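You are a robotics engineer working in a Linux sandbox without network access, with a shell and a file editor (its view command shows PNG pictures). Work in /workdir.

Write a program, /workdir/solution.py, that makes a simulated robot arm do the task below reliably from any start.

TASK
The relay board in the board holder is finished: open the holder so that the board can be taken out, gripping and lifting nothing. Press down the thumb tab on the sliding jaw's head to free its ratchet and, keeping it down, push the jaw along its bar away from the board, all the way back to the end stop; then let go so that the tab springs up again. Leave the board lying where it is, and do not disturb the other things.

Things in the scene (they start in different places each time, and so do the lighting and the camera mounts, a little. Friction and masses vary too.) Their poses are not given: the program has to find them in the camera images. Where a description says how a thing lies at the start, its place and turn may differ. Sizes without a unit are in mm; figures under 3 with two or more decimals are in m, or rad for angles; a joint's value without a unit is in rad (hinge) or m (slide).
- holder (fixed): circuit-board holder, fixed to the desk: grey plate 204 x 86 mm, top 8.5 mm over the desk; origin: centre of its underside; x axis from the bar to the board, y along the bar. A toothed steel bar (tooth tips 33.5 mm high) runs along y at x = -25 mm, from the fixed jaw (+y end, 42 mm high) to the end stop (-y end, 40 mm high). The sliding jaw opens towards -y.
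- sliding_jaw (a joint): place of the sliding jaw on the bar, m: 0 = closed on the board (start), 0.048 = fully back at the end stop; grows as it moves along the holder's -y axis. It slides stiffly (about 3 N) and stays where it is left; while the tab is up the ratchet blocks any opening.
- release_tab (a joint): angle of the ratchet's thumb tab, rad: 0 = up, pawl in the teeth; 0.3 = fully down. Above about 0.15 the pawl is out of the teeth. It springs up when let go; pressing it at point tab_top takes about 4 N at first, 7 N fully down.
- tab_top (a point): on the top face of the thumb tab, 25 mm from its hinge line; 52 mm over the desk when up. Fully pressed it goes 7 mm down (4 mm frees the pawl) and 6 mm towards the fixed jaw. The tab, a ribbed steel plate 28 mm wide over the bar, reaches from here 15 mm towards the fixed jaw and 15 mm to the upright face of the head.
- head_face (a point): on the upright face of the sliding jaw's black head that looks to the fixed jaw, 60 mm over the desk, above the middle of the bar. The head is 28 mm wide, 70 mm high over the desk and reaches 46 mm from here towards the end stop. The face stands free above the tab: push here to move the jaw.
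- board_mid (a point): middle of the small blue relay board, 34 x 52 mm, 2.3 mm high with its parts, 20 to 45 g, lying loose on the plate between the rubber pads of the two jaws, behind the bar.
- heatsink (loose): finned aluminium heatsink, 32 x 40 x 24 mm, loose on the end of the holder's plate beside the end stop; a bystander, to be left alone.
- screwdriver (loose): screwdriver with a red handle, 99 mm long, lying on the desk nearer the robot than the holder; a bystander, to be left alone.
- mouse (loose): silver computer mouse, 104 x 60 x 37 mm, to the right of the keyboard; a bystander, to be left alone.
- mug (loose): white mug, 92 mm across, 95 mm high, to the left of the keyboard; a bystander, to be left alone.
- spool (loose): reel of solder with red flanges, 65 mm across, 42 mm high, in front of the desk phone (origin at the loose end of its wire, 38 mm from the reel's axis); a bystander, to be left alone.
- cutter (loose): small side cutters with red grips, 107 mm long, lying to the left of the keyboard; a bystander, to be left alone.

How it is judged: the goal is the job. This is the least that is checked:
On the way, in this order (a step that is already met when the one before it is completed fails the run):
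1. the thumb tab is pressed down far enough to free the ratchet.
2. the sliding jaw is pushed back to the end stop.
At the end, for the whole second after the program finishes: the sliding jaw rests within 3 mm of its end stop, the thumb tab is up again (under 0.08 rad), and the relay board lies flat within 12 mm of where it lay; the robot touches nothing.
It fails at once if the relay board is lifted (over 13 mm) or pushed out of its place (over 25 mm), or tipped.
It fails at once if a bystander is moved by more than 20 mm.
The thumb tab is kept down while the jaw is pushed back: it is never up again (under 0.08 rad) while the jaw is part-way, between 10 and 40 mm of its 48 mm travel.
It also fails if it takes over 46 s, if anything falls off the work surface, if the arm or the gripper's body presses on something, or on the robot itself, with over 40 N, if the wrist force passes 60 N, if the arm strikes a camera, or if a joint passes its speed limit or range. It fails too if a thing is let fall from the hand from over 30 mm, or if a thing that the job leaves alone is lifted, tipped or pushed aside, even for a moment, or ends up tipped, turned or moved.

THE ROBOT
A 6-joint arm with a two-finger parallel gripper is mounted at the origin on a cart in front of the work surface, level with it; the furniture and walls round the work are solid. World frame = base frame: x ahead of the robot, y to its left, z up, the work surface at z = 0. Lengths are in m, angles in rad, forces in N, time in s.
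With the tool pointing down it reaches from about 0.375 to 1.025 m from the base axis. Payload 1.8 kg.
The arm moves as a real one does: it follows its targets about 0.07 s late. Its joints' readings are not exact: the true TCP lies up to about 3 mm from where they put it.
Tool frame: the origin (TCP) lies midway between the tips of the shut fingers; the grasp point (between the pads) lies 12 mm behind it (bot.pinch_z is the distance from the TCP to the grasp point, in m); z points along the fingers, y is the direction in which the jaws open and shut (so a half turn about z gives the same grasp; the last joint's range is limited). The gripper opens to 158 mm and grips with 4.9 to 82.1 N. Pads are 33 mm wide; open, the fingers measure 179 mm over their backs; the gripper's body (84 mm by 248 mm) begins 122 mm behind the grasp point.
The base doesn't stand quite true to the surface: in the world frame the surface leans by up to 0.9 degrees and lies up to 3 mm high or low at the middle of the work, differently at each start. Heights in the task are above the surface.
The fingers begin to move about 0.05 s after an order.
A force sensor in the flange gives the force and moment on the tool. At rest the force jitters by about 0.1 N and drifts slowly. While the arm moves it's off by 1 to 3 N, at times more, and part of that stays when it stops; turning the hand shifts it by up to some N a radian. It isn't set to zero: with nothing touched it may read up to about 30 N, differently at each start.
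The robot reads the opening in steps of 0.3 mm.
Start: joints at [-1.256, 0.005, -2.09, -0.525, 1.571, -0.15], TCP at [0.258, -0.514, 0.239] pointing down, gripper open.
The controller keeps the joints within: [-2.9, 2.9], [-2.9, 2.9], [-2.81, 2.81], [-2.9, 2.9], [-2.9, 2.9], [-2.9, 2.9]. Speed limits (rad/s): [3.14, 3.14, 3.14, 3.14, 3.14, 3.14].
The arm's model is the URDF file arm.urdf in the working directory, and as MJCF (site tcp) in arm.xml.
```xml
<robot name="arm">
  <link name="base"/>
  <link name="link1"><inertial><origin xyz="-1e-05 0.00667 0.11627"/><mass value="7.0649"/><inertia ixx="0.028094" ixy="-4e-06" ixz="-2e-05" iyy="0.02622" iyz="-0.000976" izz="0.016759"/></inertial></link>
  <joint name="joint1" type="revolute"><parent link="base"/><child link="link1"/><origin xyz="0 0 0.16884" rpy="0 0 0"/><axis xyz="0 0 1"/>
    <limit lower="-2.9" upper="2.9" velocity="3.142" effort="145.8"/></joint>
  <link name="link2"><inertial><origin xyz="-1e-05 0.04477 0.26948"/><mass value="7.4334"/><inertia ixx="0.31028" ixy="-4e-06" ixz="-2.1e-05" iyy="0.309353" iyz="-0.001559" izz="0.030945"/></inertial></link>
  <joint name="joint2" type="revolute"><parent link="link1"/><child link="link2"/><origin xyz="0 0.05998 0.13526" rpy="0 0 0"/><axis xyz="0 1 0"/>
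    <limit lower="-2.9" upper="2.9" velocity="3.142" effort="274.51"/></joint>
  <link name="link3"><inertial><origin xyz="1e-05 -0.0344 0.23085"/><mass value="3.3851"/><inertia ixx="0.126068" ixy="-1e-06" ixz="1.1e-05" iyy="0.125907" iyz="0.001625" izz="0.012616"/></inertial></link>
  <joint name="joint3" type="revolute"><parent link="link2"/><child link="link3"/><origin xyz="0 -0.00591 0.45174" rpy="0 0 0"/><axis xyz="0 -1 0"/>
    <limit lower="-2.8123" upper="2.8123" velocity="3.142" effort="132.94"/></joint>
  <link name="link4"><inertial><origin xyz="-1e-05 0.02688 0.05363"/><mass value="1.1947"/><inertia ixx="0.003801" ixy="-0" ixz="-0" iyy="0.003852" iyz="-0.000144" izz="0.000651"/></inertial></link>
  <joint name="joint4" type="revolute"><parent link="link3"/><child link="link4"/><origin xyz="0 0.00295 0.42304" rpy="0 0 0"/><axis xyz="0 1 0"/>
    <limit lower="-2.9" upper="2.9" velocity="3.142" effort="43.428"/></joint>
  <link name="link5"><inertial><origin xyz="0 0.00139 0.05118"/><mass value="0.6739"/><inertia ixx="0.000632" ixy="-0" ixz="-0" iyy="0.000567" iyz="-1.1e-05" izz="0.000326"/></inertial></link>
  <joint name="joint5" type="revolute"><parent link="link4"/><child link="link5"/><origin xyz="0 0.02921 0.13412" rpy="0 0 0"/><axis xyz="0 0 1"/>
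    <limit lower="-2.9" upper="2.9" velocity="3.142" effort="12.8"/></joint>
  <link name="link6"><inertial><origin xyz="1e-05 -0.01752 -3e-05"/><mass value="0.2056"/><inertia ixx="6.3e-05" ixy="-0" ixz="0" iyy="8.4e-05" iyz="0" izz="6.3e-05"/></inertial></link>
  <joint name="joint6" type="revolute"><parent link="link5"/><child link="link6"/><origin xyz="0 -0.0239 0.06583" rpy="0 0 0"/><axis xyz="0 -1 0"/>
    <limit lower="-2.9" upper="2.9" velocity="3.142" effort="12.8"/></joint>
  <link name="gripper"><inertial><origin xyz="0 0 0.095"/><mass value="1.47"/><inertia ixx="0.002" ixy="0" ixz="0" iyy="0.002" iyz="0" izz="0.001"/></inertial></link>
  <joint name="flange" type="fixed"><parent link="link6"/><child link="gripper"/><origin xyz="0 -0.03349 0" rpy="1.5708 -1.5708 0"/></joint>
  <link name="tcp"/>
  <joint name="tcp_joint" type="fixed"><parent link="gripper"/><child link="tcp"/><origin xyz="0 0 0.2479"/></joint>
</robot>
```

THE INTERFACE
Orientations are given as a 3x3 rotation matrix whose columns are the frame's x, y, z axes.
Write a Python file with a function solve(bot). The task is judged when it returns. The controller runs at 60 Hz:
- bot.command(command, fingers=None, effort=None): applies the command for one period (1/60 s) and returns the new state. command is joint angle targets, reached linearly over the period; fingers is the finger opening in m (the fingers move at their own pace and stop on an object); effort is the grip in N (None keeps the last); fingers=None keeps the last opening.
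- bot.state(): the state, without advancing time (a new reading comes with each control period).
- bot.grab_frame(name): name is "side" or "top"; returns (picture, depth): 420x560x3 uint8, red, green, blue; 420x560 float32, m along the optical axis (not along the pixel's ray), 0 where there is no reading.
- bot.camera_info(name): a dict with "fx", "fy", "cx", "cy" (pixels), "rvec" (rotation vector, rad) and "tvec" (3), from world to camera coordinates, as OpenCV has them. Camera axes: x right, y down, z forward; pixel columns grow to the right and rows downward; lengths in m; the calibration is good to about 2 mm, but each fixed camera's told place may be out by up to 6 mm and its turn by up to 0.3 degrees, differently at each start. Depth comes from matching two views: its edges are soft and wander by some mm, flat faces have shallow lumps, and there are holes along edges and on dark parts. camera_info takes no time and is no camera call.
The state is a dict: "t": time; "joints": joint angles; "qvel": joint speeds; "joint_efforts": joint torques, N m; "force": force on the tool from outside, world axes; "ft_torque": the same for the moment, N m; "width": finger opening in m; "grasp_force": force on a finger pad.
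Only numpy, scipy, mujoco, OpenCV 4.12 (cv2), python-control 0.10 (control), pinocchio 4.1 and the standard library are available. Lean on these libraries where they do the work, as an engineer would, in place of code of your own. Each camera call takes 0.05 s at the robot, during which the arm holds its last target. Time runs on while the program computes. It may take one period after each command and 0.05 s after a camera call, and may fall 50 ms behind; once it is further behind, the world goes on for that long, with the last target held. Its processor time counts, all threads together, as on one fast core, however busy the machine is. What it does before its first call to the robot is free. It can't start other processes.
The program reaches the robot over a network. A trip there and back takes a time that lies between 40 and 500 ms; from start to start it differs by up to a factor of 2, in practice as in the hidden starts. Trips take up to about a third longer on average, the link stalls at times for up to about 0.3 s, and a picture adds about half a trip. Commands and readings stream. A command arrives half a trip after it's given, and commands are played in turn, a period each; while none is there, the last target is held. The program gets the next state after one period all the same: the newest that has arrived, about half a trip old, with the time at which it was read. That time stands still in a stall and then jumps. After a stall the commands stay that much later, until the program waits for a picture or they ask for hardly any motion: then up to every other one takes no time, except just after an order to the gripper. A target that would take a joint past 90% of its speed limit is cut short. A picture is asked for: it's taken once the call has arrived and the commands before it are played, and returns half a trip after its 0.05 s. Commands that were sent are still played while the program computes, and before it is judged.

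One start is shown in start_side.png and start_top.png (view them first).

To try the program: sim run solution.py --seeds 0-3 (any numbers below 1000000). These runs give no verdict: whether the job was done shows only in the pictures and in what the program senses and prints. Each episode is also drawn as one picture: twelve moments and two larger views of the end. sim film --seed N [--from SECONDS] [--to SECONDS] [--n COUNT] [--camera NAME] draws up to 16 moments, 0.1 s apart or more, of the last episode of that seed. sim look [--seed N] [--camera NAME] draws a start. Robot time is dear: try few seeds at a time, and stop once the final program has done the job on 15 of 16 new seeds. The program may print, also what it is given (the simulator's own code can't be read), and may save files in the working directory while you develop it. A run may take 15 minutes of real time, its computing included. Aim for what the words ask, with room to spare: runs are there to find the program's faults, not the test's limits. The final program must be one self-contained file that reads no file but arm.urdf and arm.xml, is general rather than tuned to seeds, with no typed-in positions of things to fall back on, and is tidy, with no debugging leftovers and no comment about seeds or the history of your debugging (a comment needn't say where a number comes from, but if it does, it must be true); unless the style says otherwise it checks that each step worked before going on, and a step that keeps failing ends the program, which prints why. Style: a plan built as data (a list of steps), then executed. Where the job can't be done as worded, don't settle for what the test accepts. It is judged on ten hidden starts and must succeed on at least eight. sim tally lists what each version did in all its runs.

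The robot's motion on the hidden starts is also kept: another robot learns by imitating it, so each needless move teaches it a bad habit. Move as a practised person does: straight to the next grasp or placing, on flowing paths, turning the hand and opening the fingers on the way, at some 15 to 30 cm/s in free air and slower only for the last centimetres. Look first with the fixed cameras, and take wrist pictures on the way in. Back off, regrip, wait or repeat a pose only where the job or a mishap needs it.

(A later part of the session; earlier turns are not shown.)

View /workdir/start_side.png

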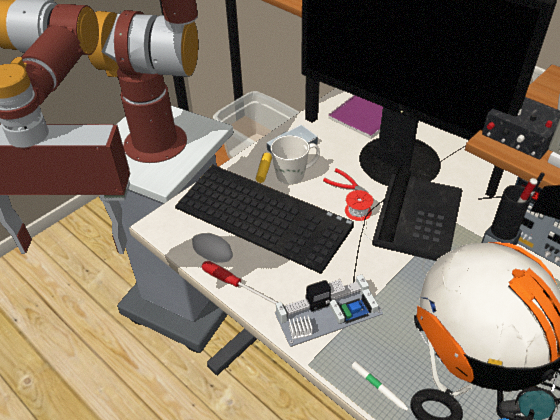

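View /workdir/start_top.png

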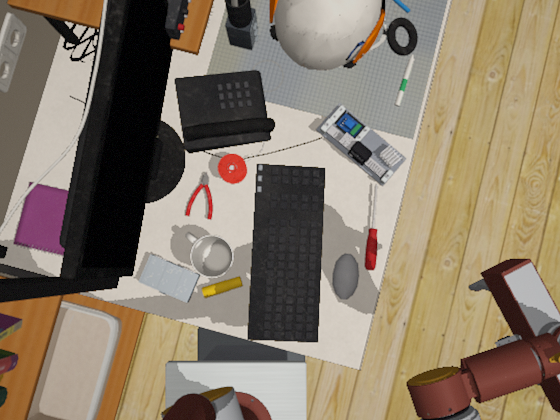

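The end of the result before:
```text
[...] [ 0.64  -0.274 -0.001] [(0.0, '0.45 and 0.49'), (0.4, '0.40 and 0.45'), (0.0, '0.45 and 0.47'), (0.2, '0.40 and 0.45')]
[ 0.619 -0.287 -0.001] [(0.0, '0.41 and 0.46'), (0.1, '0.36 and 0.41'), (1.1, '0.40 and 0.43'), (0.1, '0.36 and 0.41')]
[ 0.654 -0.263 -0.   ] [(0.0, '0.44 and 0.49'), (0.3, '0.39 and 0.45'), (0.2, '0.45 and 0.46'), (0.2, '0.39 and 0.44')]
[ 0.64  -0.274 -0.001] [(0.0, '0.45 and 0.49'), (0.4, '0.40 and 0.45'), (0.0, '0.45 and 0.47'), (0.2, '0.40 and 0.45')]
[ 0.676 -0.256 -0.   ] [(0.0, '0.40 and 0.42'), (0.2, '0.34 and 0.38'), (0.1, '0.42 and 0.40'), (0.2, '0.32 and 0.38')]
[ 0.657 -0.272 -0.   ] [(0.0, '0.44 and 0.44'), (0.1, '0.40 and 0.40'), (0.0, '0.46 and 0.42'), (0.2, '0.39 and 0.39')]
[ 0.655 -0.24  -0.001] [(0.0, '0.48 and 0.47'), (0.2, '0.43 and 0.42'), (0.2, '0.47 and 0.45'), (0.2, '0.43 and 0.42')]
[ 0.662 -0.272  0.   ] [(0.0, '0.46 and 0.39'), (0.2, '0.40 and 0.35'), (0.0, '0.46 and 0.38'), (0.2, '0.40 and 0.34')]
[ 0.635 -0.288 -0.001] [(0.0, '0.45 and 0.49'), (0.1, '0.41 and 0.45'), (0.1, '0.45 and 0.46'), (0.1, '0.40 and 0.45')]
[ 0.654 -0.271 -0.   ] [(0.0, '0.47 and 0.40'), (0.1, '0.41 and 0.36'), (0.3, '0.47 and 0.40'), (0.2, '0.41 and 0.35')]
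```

```bash
cd /workdir; sim run solution.py --seeds 200-207 | grep -v -e "reach the tab:" -e "let go:" -e printed
```

```text
seed 200: ran (9.33 s, 0.08 s of it while the program computed)
  peaks (forces smoothed over 0.04 s; joint_speed as a share of its limit): {'wrist_N': 17.09, 'joint_speed': 0.17}
    find the holder: at [ 0.657 -0.283  0.001], turned -0.79 rad, outline fits 0.45 and 0.46
    press the tab: met at height 54.4 mm, 6.3 mm down with 5.7 N
    push the jaw: stop felt +0.7 mm from where expected, tab 8.1 mm down
    check the result: jaw seen 47.5 mm open, tab felt to rise to within 0.0 mm
    the holder is open
seed 201: ran (9.37 s, 0.07 s of it while the program computed)
  peaks (forces smoothed over 0.04 s; joint_speed as a share of its limit): {'wrist_N': 24.71, 'joint_speed': 0.17}
    find the holder: at [ 0.662 -0.231 -0.   ], turned -0.45 rad, outline fits 0.41 and 0.41
    press the tab: met at height 49.2 mm, 6.1 mm down with 4.9 N
    push the jaw: stop felt +0.8 mm from where expected, tab 9.8 mm down
    check the result: jaw seen 47.5 mm open, tab felt to rise to within 0.0 mm
    the holder is open
seed 202: ran (9.38 s, 0.07 s of it while the program computed)
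  peaks (forces smoothed over 0.04 s; joint_speed as a share of its limit): {'wrist_N': 24.69, 'joint_speed': 0.17}
    find the holder: at [ 0.664 -0.244  0.001], turned -0.25 rad, outline fits 0.49 and 0.37
    press the tab: met at height 47.7 mm, 6.5 mm down with 5.0 N
    push the jaw: stop felt +0.4 mm from where expected, tab 8.7 mm down
    check the result: jaw seen 46.5 mm open, tab felt to rise to within 0.0 mm
    the holder is open
seed 203: ran (9.67 s, 0.07 s of it while the program computed)
  peaks (forces smoothed over 0.04 s; joint_speed as a share of its limit): {'wrist_N': 16.67, 'joint_speed': 0.17}
    find the holder: at [ 0.674 -0.232 -0.001], turned -0.79 rad, outline fits 0.43 and 0.43
    press the tab: met at height 54.8 mm, 6.1 mm down with 5.4 N
    push the jaw: stop felt +1.2 mm from where expected, tab 8.8 mm down
    check the result: jaw seen 48.0 mm open, tab felt to rise to within 0.0 mm
    the holder is open
seed 204: ran (9.08 s, 0.09 s of it while the program computed)
  peaks (forces smoothed over 0.04 s; joint_speed as a share of its limit): {'wrist_N': 32.05, 'joint_speed': 0.17}
    find the holder: at [ 0.664 -0.259  0.001], turned -0.44 rad, outline fits 0.44 and 0.40
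    press the tab: met at height 51.7 mm, 6.1 mm down with 6.2 N
    push the jaw: stop felt +0.6 mm from where expected, tab 7.9 mm down
    check the result: jaw seen 47.5 mm open, tab felt to rise to within 0.1 mm
    the holder is open
seed 205: ran (9.98 s, 0.08 s of it while the program computed)
  peaks (forces smoothed over 0.04 s; joint_speed as a share of its limit): {'wrist_N': 32.91, 'joint_speed': 0.18}
    find the holder: at [ 0.65  -0.242 -0.   ], turned -0.38 rad, outline fits 0.46 and 0.37
    press the tab: met at height 51.9 mm, 6.0 mm down with 6.4 N
    push the jaw: stop felt -0.2 mm from where expected, tab 8.5 mm down
    check the result: jaw seen 48.0 mm open, tab felt to rise to within 0.5 mm
    the holder is open
seed 206: ran (9.43 s, 0.09 s of it while the program computed)
  peaks (forces smoothed over 0.04 s; joint_speed as a share of its limit): {'wrist_N': 22.04, 'joint_speed': 0.17}
    find the holder: at [ 0.672 -0.244 -0.   ], turned -0.64 rad, outline fits 0.44 and 0.42
    press the tab: met at height 51.2 mm, 6.3 mm down with 5.2 N
    push the jaw: stop felt +0.6 mm from where expected, tab 8.0 mm down
    check the result: jaw seen 47.0 mm open, tab felt to rise to within 0.0 mm
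    the holder is open
seed 207: ran (9.03 s, 0.09 s of it while the program computed)
  peaks (forces smoothed over 0.04 s; joint_speed as a share of its limit): {'wrist_N': 29.42, 'joint_speed': 0.17}
    find the holder: at [ 0.635 -0.289 -0.   ], turned -0.42 rad, outline fits 0.51 and 0.45
    press the tab: met at height 52.5 mm, 6.3 mm down with 7.0 N
    push the jaw: stop felt +0.4 mm from where expected, tab 7.3 mm down
    check the result: jaw seen 46.0 mm open, tab felt to rise to within 0.0 mm
    the holder is open
seed 200 drawn, picture: /workdir/pics/film_31_200.png
seed 201 drawn, picture: /workdir/pics/film_31_201.png
seed 202 drawn, picture: /workdir/pics/film_31_202.png
seed 203 drawn, picture: /workdir/pics/film_31_203.png
seed 204 drawn, picture: /workdir/pics/film_31_204.png
seed 205 drawn, picture: /workdir/pics/film_31_205.png
seed 206 drawn, picture: /workdir/pics/film_31_206.png
seed 207 drawn, picture: /workdir/pics/film_31_207.png
8 run
```

```bash
cd /workdir; sim run solution.py --seeds 208-215 | grep -v -e "reach the tab:" -e "let go:" -e printed -e drawn; python3 - <<'E'
import cv2,glob,numpy as np
T=[]
for s in range(200,216):
    im=cv2.imread(sorted(glob.glob(f'pics/film_*_{s}.png'))[-1]);c=cv2.resize(im[925:1070,830:1030],None,fx=2.3,fy=2.3,interpolation=cv2.INTER_CUBIC)
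    cv2.putText(c,str(s),(5,25),0,.8,(0,0,255),2);T.append(c)
cv2.imwrite('q.png',np.vstack([np.hstack(T[k:k+4]) for k in range(0,16,4)]))
E
```

View /workdir/q.png

```bash
cd /workdir; sed -n '225,460p' solution.py; sim tally
```

```text
seed 208: ran (9.35 s, 0.09 s of it while the program computed)
  peaks (forces smoothed over 0.04 s; joint_speed as a share of its limit): {'wrist_N': 30.32, 'joint_speed': 0.17}
    find the holder: at [ 0.666 -0.255 -0.001], turned -0.50 rad, outline fits 0.40 and 0.45
    press the tab: met at height 51.7 mm, 6.2 mm down with 5.0 N
    push the jaw: stop felt +0.6 mm from where expected, tab 8.5 mm down
    check the result: jaw seen 46.5 mm open, tab felt to rise to within 0.0 mm
    the holder is open
seed 209: ran (9.27 s, 0.11 s of it while the program computed)
  peaks (forces smoothed over 0.04 s; joint_speed as a share of its limit): {'wrist_N': 27.32, 'joint_speed': 0.17}
    find the holder: at [ 0.636 -0.272  0.   ], turned -0.62 rad, outline fits 0.41 and 0.43
    press the tab: met at height 51.6 mm, 6.1 mm down with 6.7 N
    push the jaw: stop felt +0.6 mm from where expected, tab 7.1 mm down
    check the result: jaw seen 46.5 mm open, tab felt to rise to within 0.0 mm
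    the holder is open
seed 210: ran (9.77 s, 0.09 s of it while the program computed)
  peaks (forces smoothed over 0.04 s; joint_speed as a share of its limit): {'wrist_N': 29.51, 'joint_speed': 0.18}
    find the holder: at [ 0.646 -0.272  0.001], turned -0.29 rad, outline fits 0.47 and 0.45
    press the tab: met at height 50.0 mm, 6.2 mm down with 8.6 N
    push the jaw: stop felt +0.3 mm from where expected, tab 6.3 mm down
    check the result: jaw seen 46.5 mm open, tab felt to rise to within 0.0 mm
    the holder is open
seed 211: ran (10.0 s, 0.09 s of it while the program computed)
  peaks (forces smoothed over 0.04 s; joint_speed as a share of its limit): {'wrist_N': 35.82, 'joint_speed': 0.17}
    find the holder: at [ 0.641 -0.292  0.   ], turned -0.49 rad, outline fits 0.44 and 0.31
    press the tab: met at height 48.9 mm, 6.3 mm down with 7.0 N
    push the jaw: stop felt +0.5 mm from where expected, tab 7.9 mm down
    check the result: jaw seen 48.0 mm open, tab felt to rise to within 0.5 mm
    the holder is open
seed 212: ran (8.63 s, 0.07 s of it while the program computed)
  peaks (forces smoothed over 0.04 s; joint_speed as a share of its limit): {'wrist_N': 25.02, 'joint_speed': 0.17}
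    find the holder: at [ 0.648 -0.282 -0.   ], turned -0.29 rad, outline fits 0.47 and 0.48
    press the tab: met at height 56.6 mm, 6.1 mm down with 5.9 N
    push the jaw: stop felt +0.6 mm from where expected, tab 7.7 mm down
    check the result: jaw seen 46.5 mm open, tab felt to rise to within 0.0 mm
    the holder is open
seed 213: ran (9.38 s, 0.06 s of it while the program computed)
  peaks (forces smoothed over 0.04 s; joint_speed as a share of its limit): {'wrist_N': 21.64, 'joint_speed': 0.17}
    find the holder: at [ 0.682 -0.213 -0.001], turned -0.61 rad, outline fits 0.40 and 0.42
    press the tab: met at height 54.0 mm, 6.1 mm down with 6.7 N
    push the jaw: stop felt +0.6 mm from where expected, tab 7.6 mm down
    check the result: jaw seen 47.5 mm open, tab felt to rise to within 0.0 mm
    the holder is open
seed 214: ran (8.92 s, 0.07 s of it while the program computed)
  peaks (forces smoothed over 0.04 s; joint_speed as a share of its limit): {'wrist_N': 25.61, 'joint_speed': 0.17}
    find the holder: at [ 0.643 -0.294  0.001], turned -0.23 rad, outline fits 0.42 and 0.43
    press the tab: met at height 51.3 mm, 6.2 mm down with 6.3 N
    push the jaw: stop felt +0.5 mm from where expected, tab 8.8 mm down
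    check the result: jaw seen 47.0 mm open, tab felt to rise to within 1.7 mm
    the holder is open
seed 215: ran (9.26 s, 0.07 s of it while the program computed)
  peaks (forces smoothed over 0.04 s; joint_speed as a share of its limit): {'wrist_N': 15.37, 'joint_speed': 0.17}
    find the holder: at [ 0.648 -0.272 -0.   ], turned -0.92 rad, outline fits 0.43 and 0.39
    press the tab: met at height 50.0 mm, 6.3 mm down with 5.7 N
    push the jaw: stop felt +1.0 mm from where expected, tab 8.0 mm down
    check the result: jaw seen 47.5 mm open, tab felt to rise to within 0.0 mm
    the holder is open
8 run
```

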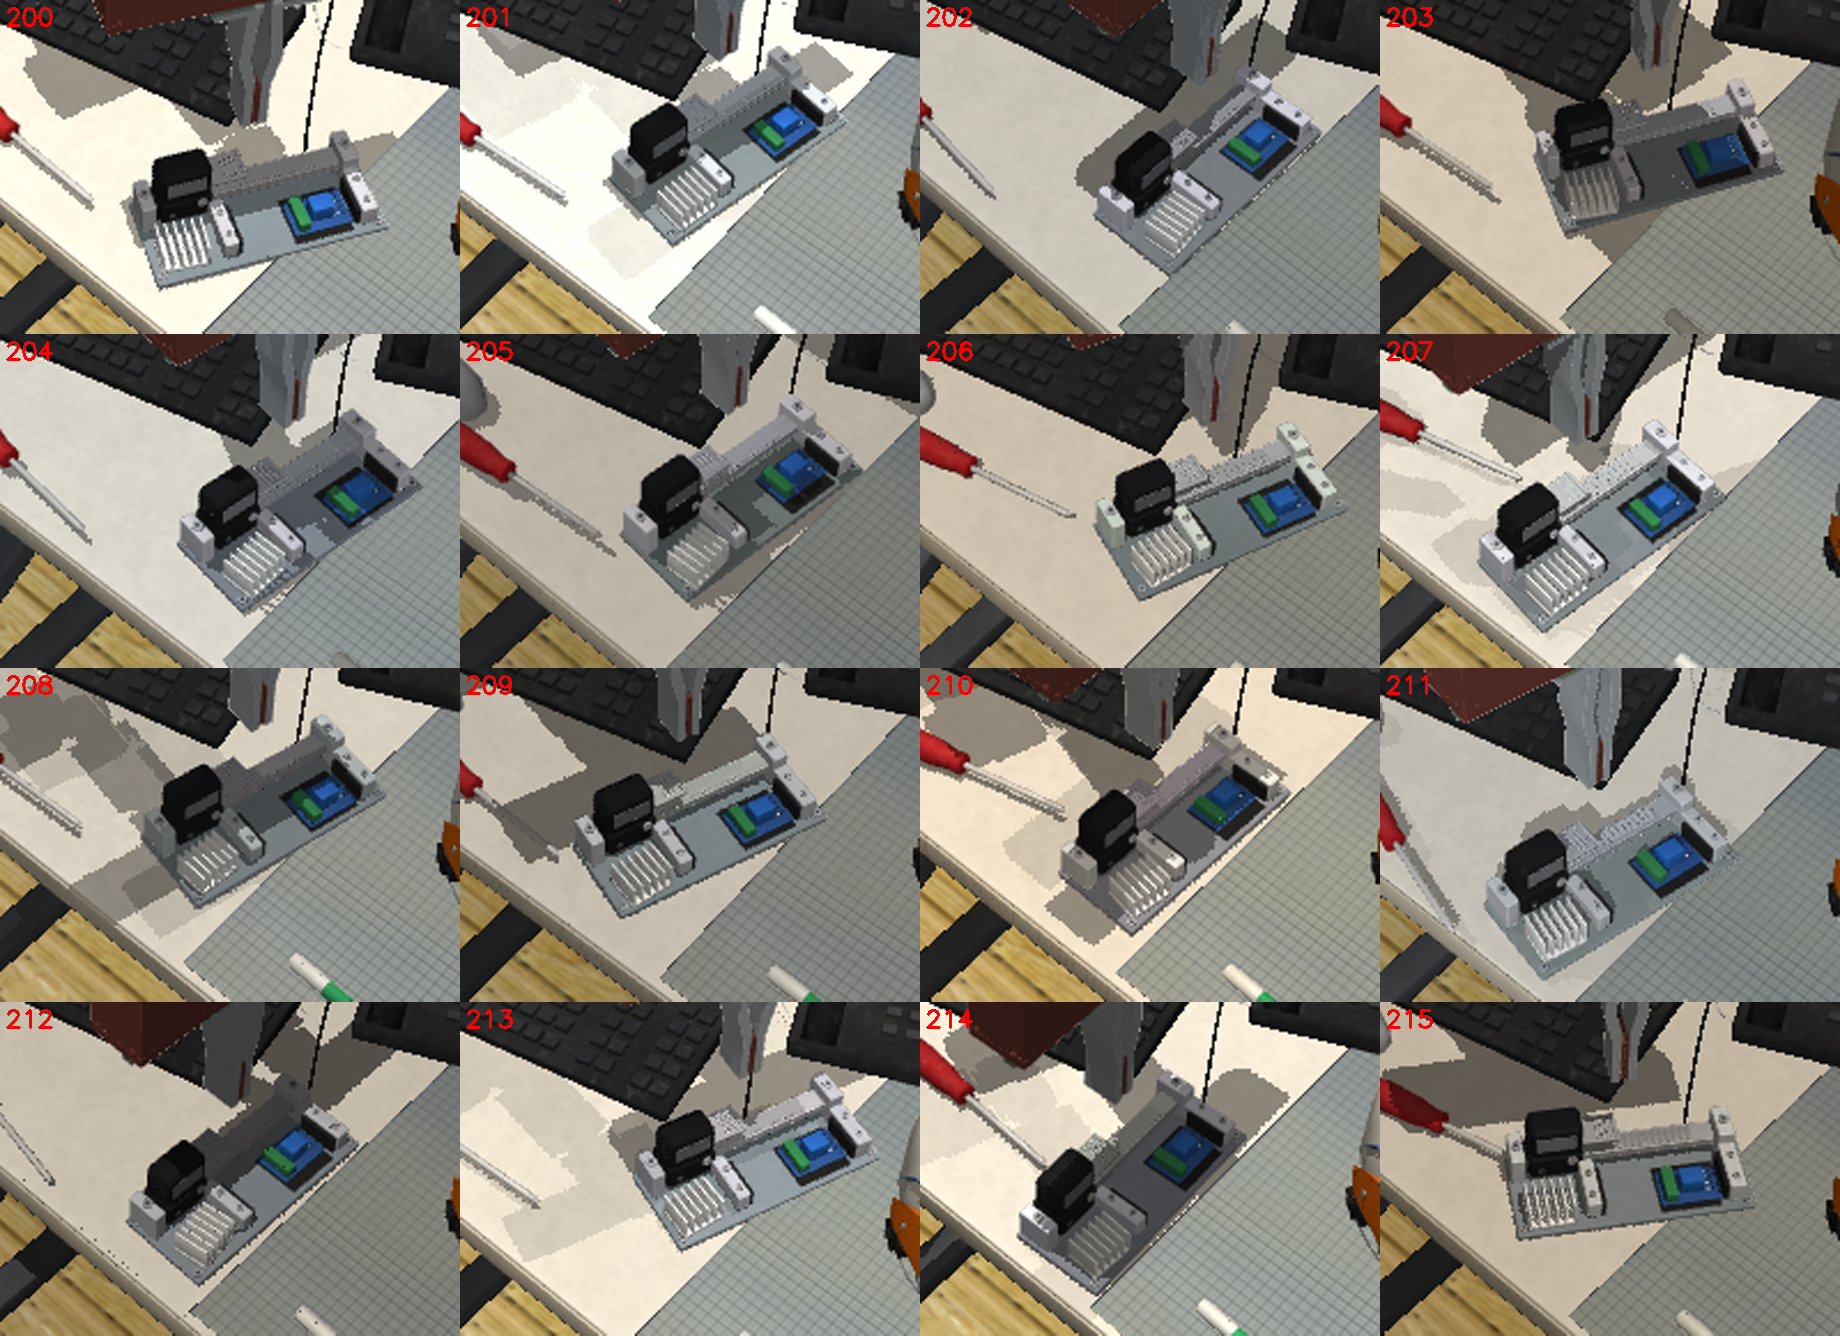

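```text
        self.force_zero = np.zeros(3)
        self.silent_periods = 0
        self.set_frame(np.zeros(3), np.eye(3))

    def set_frame(self, origin, axes):
        self.origin, self.axes = origin, axes
        self.target, self.orientation = self.forward(self.joints)

    def forward(self, joints):
        self.data.qpos[:] = joints
        mujoco.mj_kinematics(self.model, self.data)
        return (self.axes.T @ (self.site.xpos - self.origin),
                self.axes.T @ self.site.xmat.reshape(3, 3))

    def go(self, target):
        """Command one period towards the target, with the fingers shut."""
        self.target = np.array(target, float)
        jacobian = np.zeros((6, 6))
        for _ in range(2):
            position, orientation = self.forward(self.joints)
            mujoco.mj_comPos(self.model, self.data)
            mujoco.mj_jacSite(self.model, self.data, jacobian[:3], jacobian[3:], self.site.id)
            turn = Rotation.from_matrix(self.orientation @ orientation.T).as_rotvec()
            error = np.concatenate([self.axes @ (self.target - position), self.axes @ turn])
            self.joints = self.joints + np.linalg.solve(jacobian, error)
        self.state = self.bot.command(self.joints, fingers=0.0, effort=GRIP)
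        if self.readings and self.state["t"] <= self.readings[-1].t:
            self.silent_periods += 1
            return
        self.silent_periods = 0
        self.readings.append(Reading(self.state["t"], self.forward(self.state["joints"])[0],
                                     self.axes.T @ self.state["force"]))

    def advance(self, velocity):
        """Move for one period in contact; hold still while the link is stalled."""
        self.go(self.target + (self.silent_periods < 3) * DT * np.asarray(velocity))

    def follow(self, controls, end_speed, orientation=None, start_speed=0.0):
        """Fly the Bezier curve from the present target over the control points, turning the
        hand on the way and easing out to `end_speed`."""
        u = np.linspace(0, 1, 200)[:, None]
        curve = [self.target, *controls]
        while len(curve) > 1:
            curve = [(1 - u) * a + u * b for a, b in zip(curve, curve[1:])]
        arc = np.append(0, np.cumsum(np.linalg.norm(np.diff(curve[0], axis=0), axis=1)))
        first = self.orientation
        turn = Rotation.from_matrix((first if orientation is None else orientation) @ first.T)
        done, speed = 0.0, start_speed
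        while done < arc[-1]:
            ease = np.tanh(4.0 * (arc[-1] - done) / CRUISE_SPEED)
            speed = min(speed + ACCEL * DT, end_speed + (CRUISE_SPEED - end_speed) * ease)
            done += speed * DT
            self.orientation = (turn ** smoothstep(done / (0.9 * arc[-1]))).as_matrix() @ first
            self.go([np.interp(done, arc, axis) for axis in curve[0].T])

    @property
    def position(self):
        return self.readings[-1].position

    @property
    def force(self):
        return np.median([r.force for r in self.readings[-3:]], axis=0) - self.force_zero

    def tare(self):
        """Zero the force on recent readings, leaving out the newest, which may hold a touch."""
        self.force_zero = np.median([r.force for r in self.readings[-20:-5]], axis=0)

    def speed(self, axis):
        old, new = self.readings[-6], self.readings[-1]
        return abs(new.position[axis] - old.position[axis]) / (new.t - old.t)


# ---------------------------------------------------------------- the steps

class Job:
    """The steps of the job, and what each finds out for the next."""

    def __init__(self, bot):
        self.bot = bot
        self.arm = Arm(bot)
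        self.side_pose = None   # the holder as the side camera sees it
        self.opening = 0.0      # where the jaw stood when last seen
        self.aim_shift = 0.0    # correction along the bar, learnt from a missed landing
        self.touch = None       # TCP where it met the raised tab
        self.extra_press = 0.0  # force added after the ratchet has held on
        self.tab_sag = 0.0      # how far below `touch` the released tab stopped pushing

    def find_holder(self):
        top, side = View(self.bot, "top"), View(self.bot, "side")
        fits = [fit_pose(top, guess, reach=0.015, turn=0.14) for guess in rough_poses(top)]
        if not fits:
            raise StepFailed("no holder with a blue board is in view")
        top_pose, top_score = max(fits, key=lambda fit: fit[1])
        self.side_pose, side_score = fit_pose(side, top_pose, reach=0.025, turn=0.02)
        if min(top_score, side_score) < MIN_EDGE_SCORE:
            raise StepFailed(f"the holder's outline fits badly ({top_score:.2f}, {side_score:.2f})")
        origin = triangulate((top, side), (top_pose, self.side_pose))
        yaw = (top_pose[2] + self.side_pose[2]) / 2
        self.arm.set_frame(origin, rot_z(yaw))
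        return (f"at {origin.round(3)}, turned {yaw:.2f} rad, "
                f"outline fits {top_score:.2f} and {side_score:.2f}")

    def reach_tab(self, arch):
        """Curve in over the tab, fingers shutting, with their backs facing along the bar."""
        arm = self.arm
        goal = np.array([BAR_X, FACE_Y - self.opening + AIM + self.aim_shift, GUARD_Z])
        down = max((np.diag([1.0, -1, -1]), np.diag([-1.0, 1, -1])),
                   key=lambda candidate: np.trace(candidate.T @ arm.orientation))
        arch = min(arch, 0.02 + np.linalg.norm((goal - arm.target)[:2]))
        controls = [goal + [0, 0, arch], goal]
        if arm.target[2] < GUARD_Z + arch:
            controls.insert(0, np.append(arm.target[:2], GUARD_Z + arch))
        arm.follow(controls, TOUCH_SPEED, down)
        if arm.state["width"] > 0.004:
            raise StepFailed("the fingers have not shut")
        return "fingers shut above the tab"

    def press_tab(self, depth, min_depth):
        """Feel down to the tab, then press it along its arc."""
        arm = self.arm
        self.touch = None
        arm.tare()
        for _ in range(round(5 / DT)):
            load = arm.force[2]
            if self.touch is None and load > TOUCH_FORCE:
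                self.touch = arm.readings[-2].position
            elif load < TOUCH_FORCE / 2:
                self.touch = None
                arm.tare()

            if self.touch is None:
                if arm.position[2] < TAB_Z - 0.011:
                    self.aim_shift -= 0.010
                    raise StepFailed("the fingertips passed the tab's end", "reach the tab")
                lead = arm.position[2] - arm.target[2]
                arm.advance([0, 0, -TOUCH_SPEED * np.clip((MAX_LEAD - lead) / 0.002, 0, 1)])
            elif self.touch[2] > (TAB_Z + HEAD_Z) / 2:
                if load > 2 * TOUCH_FORCE:
                    self.aim_shift += 0.010
                    raise StepFailed("the fingertips landed on the head", "reach the tab")
                arm.advance([0, 0, -CREEP_SPEED / 4])
            else:
                error = self.touch[1:] + [TAB_SWING, -depth] - arm.target[1:]
                arm.advance([0, *np.clip(15 * error, -TOUCH_SPEED, TOUCH_SPEED)])
                sunk = self.touch[2] - arm.position[2]
                if sunk > depth - 0.002 or (sunk > min_depth and arm.speed(2) < 0.003):
                    return (f"met at height {self.touch[2] * 1e3:.1f} mm, "
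                            f"{sunk * 1e3:.1f} mm down with {load:.1f} N")
        self.aim_shift += 0.004
        raise StepFailed("the tab does not go down", "reach the tab")

    def push_jaw(self, speed, hold_force, depth_range):
        """Slide along the bar, holding the tab down by force, until the end stop is felt."""
        arm = self.arm
        end = self.touch[1] + TAB_SWING - (TRAVEL - self.opening)
        start = arm.position[1]
        least, most = depth_range
        drags, pace = [], 0.0
        for _ in range(round(6 / DT)):
            force, to_go = arm.force, arm.position[1] - end
            if force[2] < TOUCH_FORCE / 2:
                raise StepFailed("the fingertips have lost the tab", "let go")
            if np.linalg.norm(force) > MAX_FORCE:
                raise StepFailed("the force on the fingertips is too high", "let go")
            sliding = arm.speed(1) > CREEP_SPEED / 3
            if sliding and start - arm.position[1] > 0.002:
                drags.append(force[1])
            resistance = force[1] - (np.median(drags) if drags else 2 * STOP_FORCE)
            if resistance > STOP_FORCE and not sliding:
                if to_go < 0.004:
                    return (f"stop felt {-to_go * 1e3:+.1f} mm from where expected, "
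                            f"tab {(self.touch[2] - arm.position[2]) * 1e3:.1f} mm down")
                self.extra_press += 3.0
                arm.follow([[arm.target[0], arm.position[1] + 0.001, arm.target[2]]], CREEP_SPEED)
                for _ in range(round(0.4 / DT)):
                    arm.advance([0, 0, -0.002])
                raise StepFailed(f"the jaw sticks {to_go * 1e3:.0f} mm before the end stop")
            if to_go < -AIM:
                raise StepFailed("no end stop was felt", "let go")

            ahead = max(arm.target[1] + PUSH_GIVE - end, 0)
            pace = min(pace + 0.3 * DT, speed, CREEP_SPEED + 5 * ahead)
            rise = np.clip(3e-4 * (force[2] - hold_force - self.extra_press), -0.003, 0.006)
            sunk = self.touch[2] - arm.target[2]
            rise = np.clip(rise, (sunk - most) / DT, max(sunk - least, 0) / DT)
            arm.advance([0, -pace, rise])
        raise StepFailed("the jaw did not arrive in time")

    def let_go(self, height):
        """Rise along the tab's arc, so that it cannot drag the jaw shut, and on into the clear."""
        arm = self.arm
        first = len(arm.readings)
        start = arm.target
        off_tab = np.array([start[0], arm.position[1] - TAB_SWING, self.touch[2] + 0.002])
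        clear = np.array([start[0], off_tab[1] + 0.005, height])
        periods = round(0.35 / DT)
        for k in range(1, periods + 1):
            arm.go(start + (off_tab - start) * (k / periods) ** 1.5)
        arm.follow([np.append(off_tab[:2], GUARD_Z), clear], CREEP_SPEED, start_speed=0.05)

        rise = arm.readings[first:]
        free = np.median([r.force[2] for r in rise if r.position[2] > self.touch[2] + 0.003])
        loaded = [r.position[2] for r in rise
                  if r.position[2] < self.touch[2] + 0.003 and r.force[2] > free + TOUCH_FORCE / 2]
        self.tab_sag = max(self.touch[2] - max(loaded, default=rise[0].position[2]), 0)
        if arm.position[2] < HEAD_Z + 0.01:
            raise StepFailed("the fingertips have not come clear")
        return "fingertips clear of the holder"

    def check_result(self, jaw_tolerance, tab_tolerance):
        """The side camera must show the jaw open, and the tab must have pushed back up."""
        self.opening = jaw_opening(View(self.bot, "side"), self.side_pose)
        found = (f"jaw seen {self.opening * 1e3:.1f} mm open, "
                 f"tab felt to rise to within {self.tab_sag * 1e3:.1f} mm")
        if self.opening < TRAVEL - jaw_tolerance or self.tab_sag > tab_tolerance:
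            raise StepFailed(found, "reach the tab")
        return found

    def withdraw(self):
        """Lift the fingertips off the holder, if they are down at it."""
        if self.arm.target[2] < GUARD_Z:
            self.arm.follow([np.append(self.arm.target[:2], GUARD_Z + 0.02)], CREEP_SPEED)


Step = namedtuple("Step", "name action settings")

PLAN = [
    Step("find the holder", Job.find_holder, {}),
    Step("reach the tab", Job.reach_tab, {"arch": 0.09}),
    Step("press the tab", Job.press_tab, {"depth": 0.008, "min_depth": 0.0035}),
    Step("push the jaw", Job.push_jaw,
         {"speed": 0.05, "hold_force": 15.0, "depth_range": (0.005, 0.015)}),
    Step("let go", Job.let_go, {"height": 0.125}),
    Step("check the result", Job.check_result, {"jaw_tolerance": 0.004, "tab_tolerance": 0.003}),
]

version 1, cap.py: 8 runs, on seeds 0-5,101,103; peak wrist force 3 N, highest fall 0 mm, largest shift of a thing to be left alone 0 mm
version 2, exp.py: 1 runs, on seeds 4; peak wrist force 49 N, highest fall 0 mm, largest shift of a thing to be left alone 0 mm
version 3, exp.py: 1 runs, on seeds 1; peak wrist force 44 N, highest fall 0 mm, largest shift of a thing to be left alone 0 mm
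version 4, dev.py: 3 runs, on seeds 3-5; peak wrist force 29 N, highest fall 0 mm, largest shift of a thing to be left alone 0 mm
version 5, dev.py: 1 runs, on seeds 6; peak wrist force 34 N, highest fall 0 mm, largest shift of a thing to be left alone 0 mm
version 6, dev.py: 1 runs, on seeds 7; peak wrist force 14 N, highest fall 0 mm, largest shift of a thing to be left alone 0 mm
version 7, dev.py: 1 runs, on seeds 8; peak wrist force 55 N, highest fall 0 mm, largest shift of a thing to be left alone 0 mm
version 8, dev.py: 1 runs, on seeds 9; peak wrist force 26 N, highest fall 0 mm, largest shift of a thing to be left alone 0 mm
version 9, solution.py: 6 runs, on seeds 100-105; peak wrist force 35 N, highest fall 0 mm, largest shift of a thing to be left alone 0 mm
version 10, solution.py as it stands: 16 runs, on seeds 200-215; peak wrist force 36 N, highest fall 0 mm, largest shift of a thing to be left alone 0 mm
```

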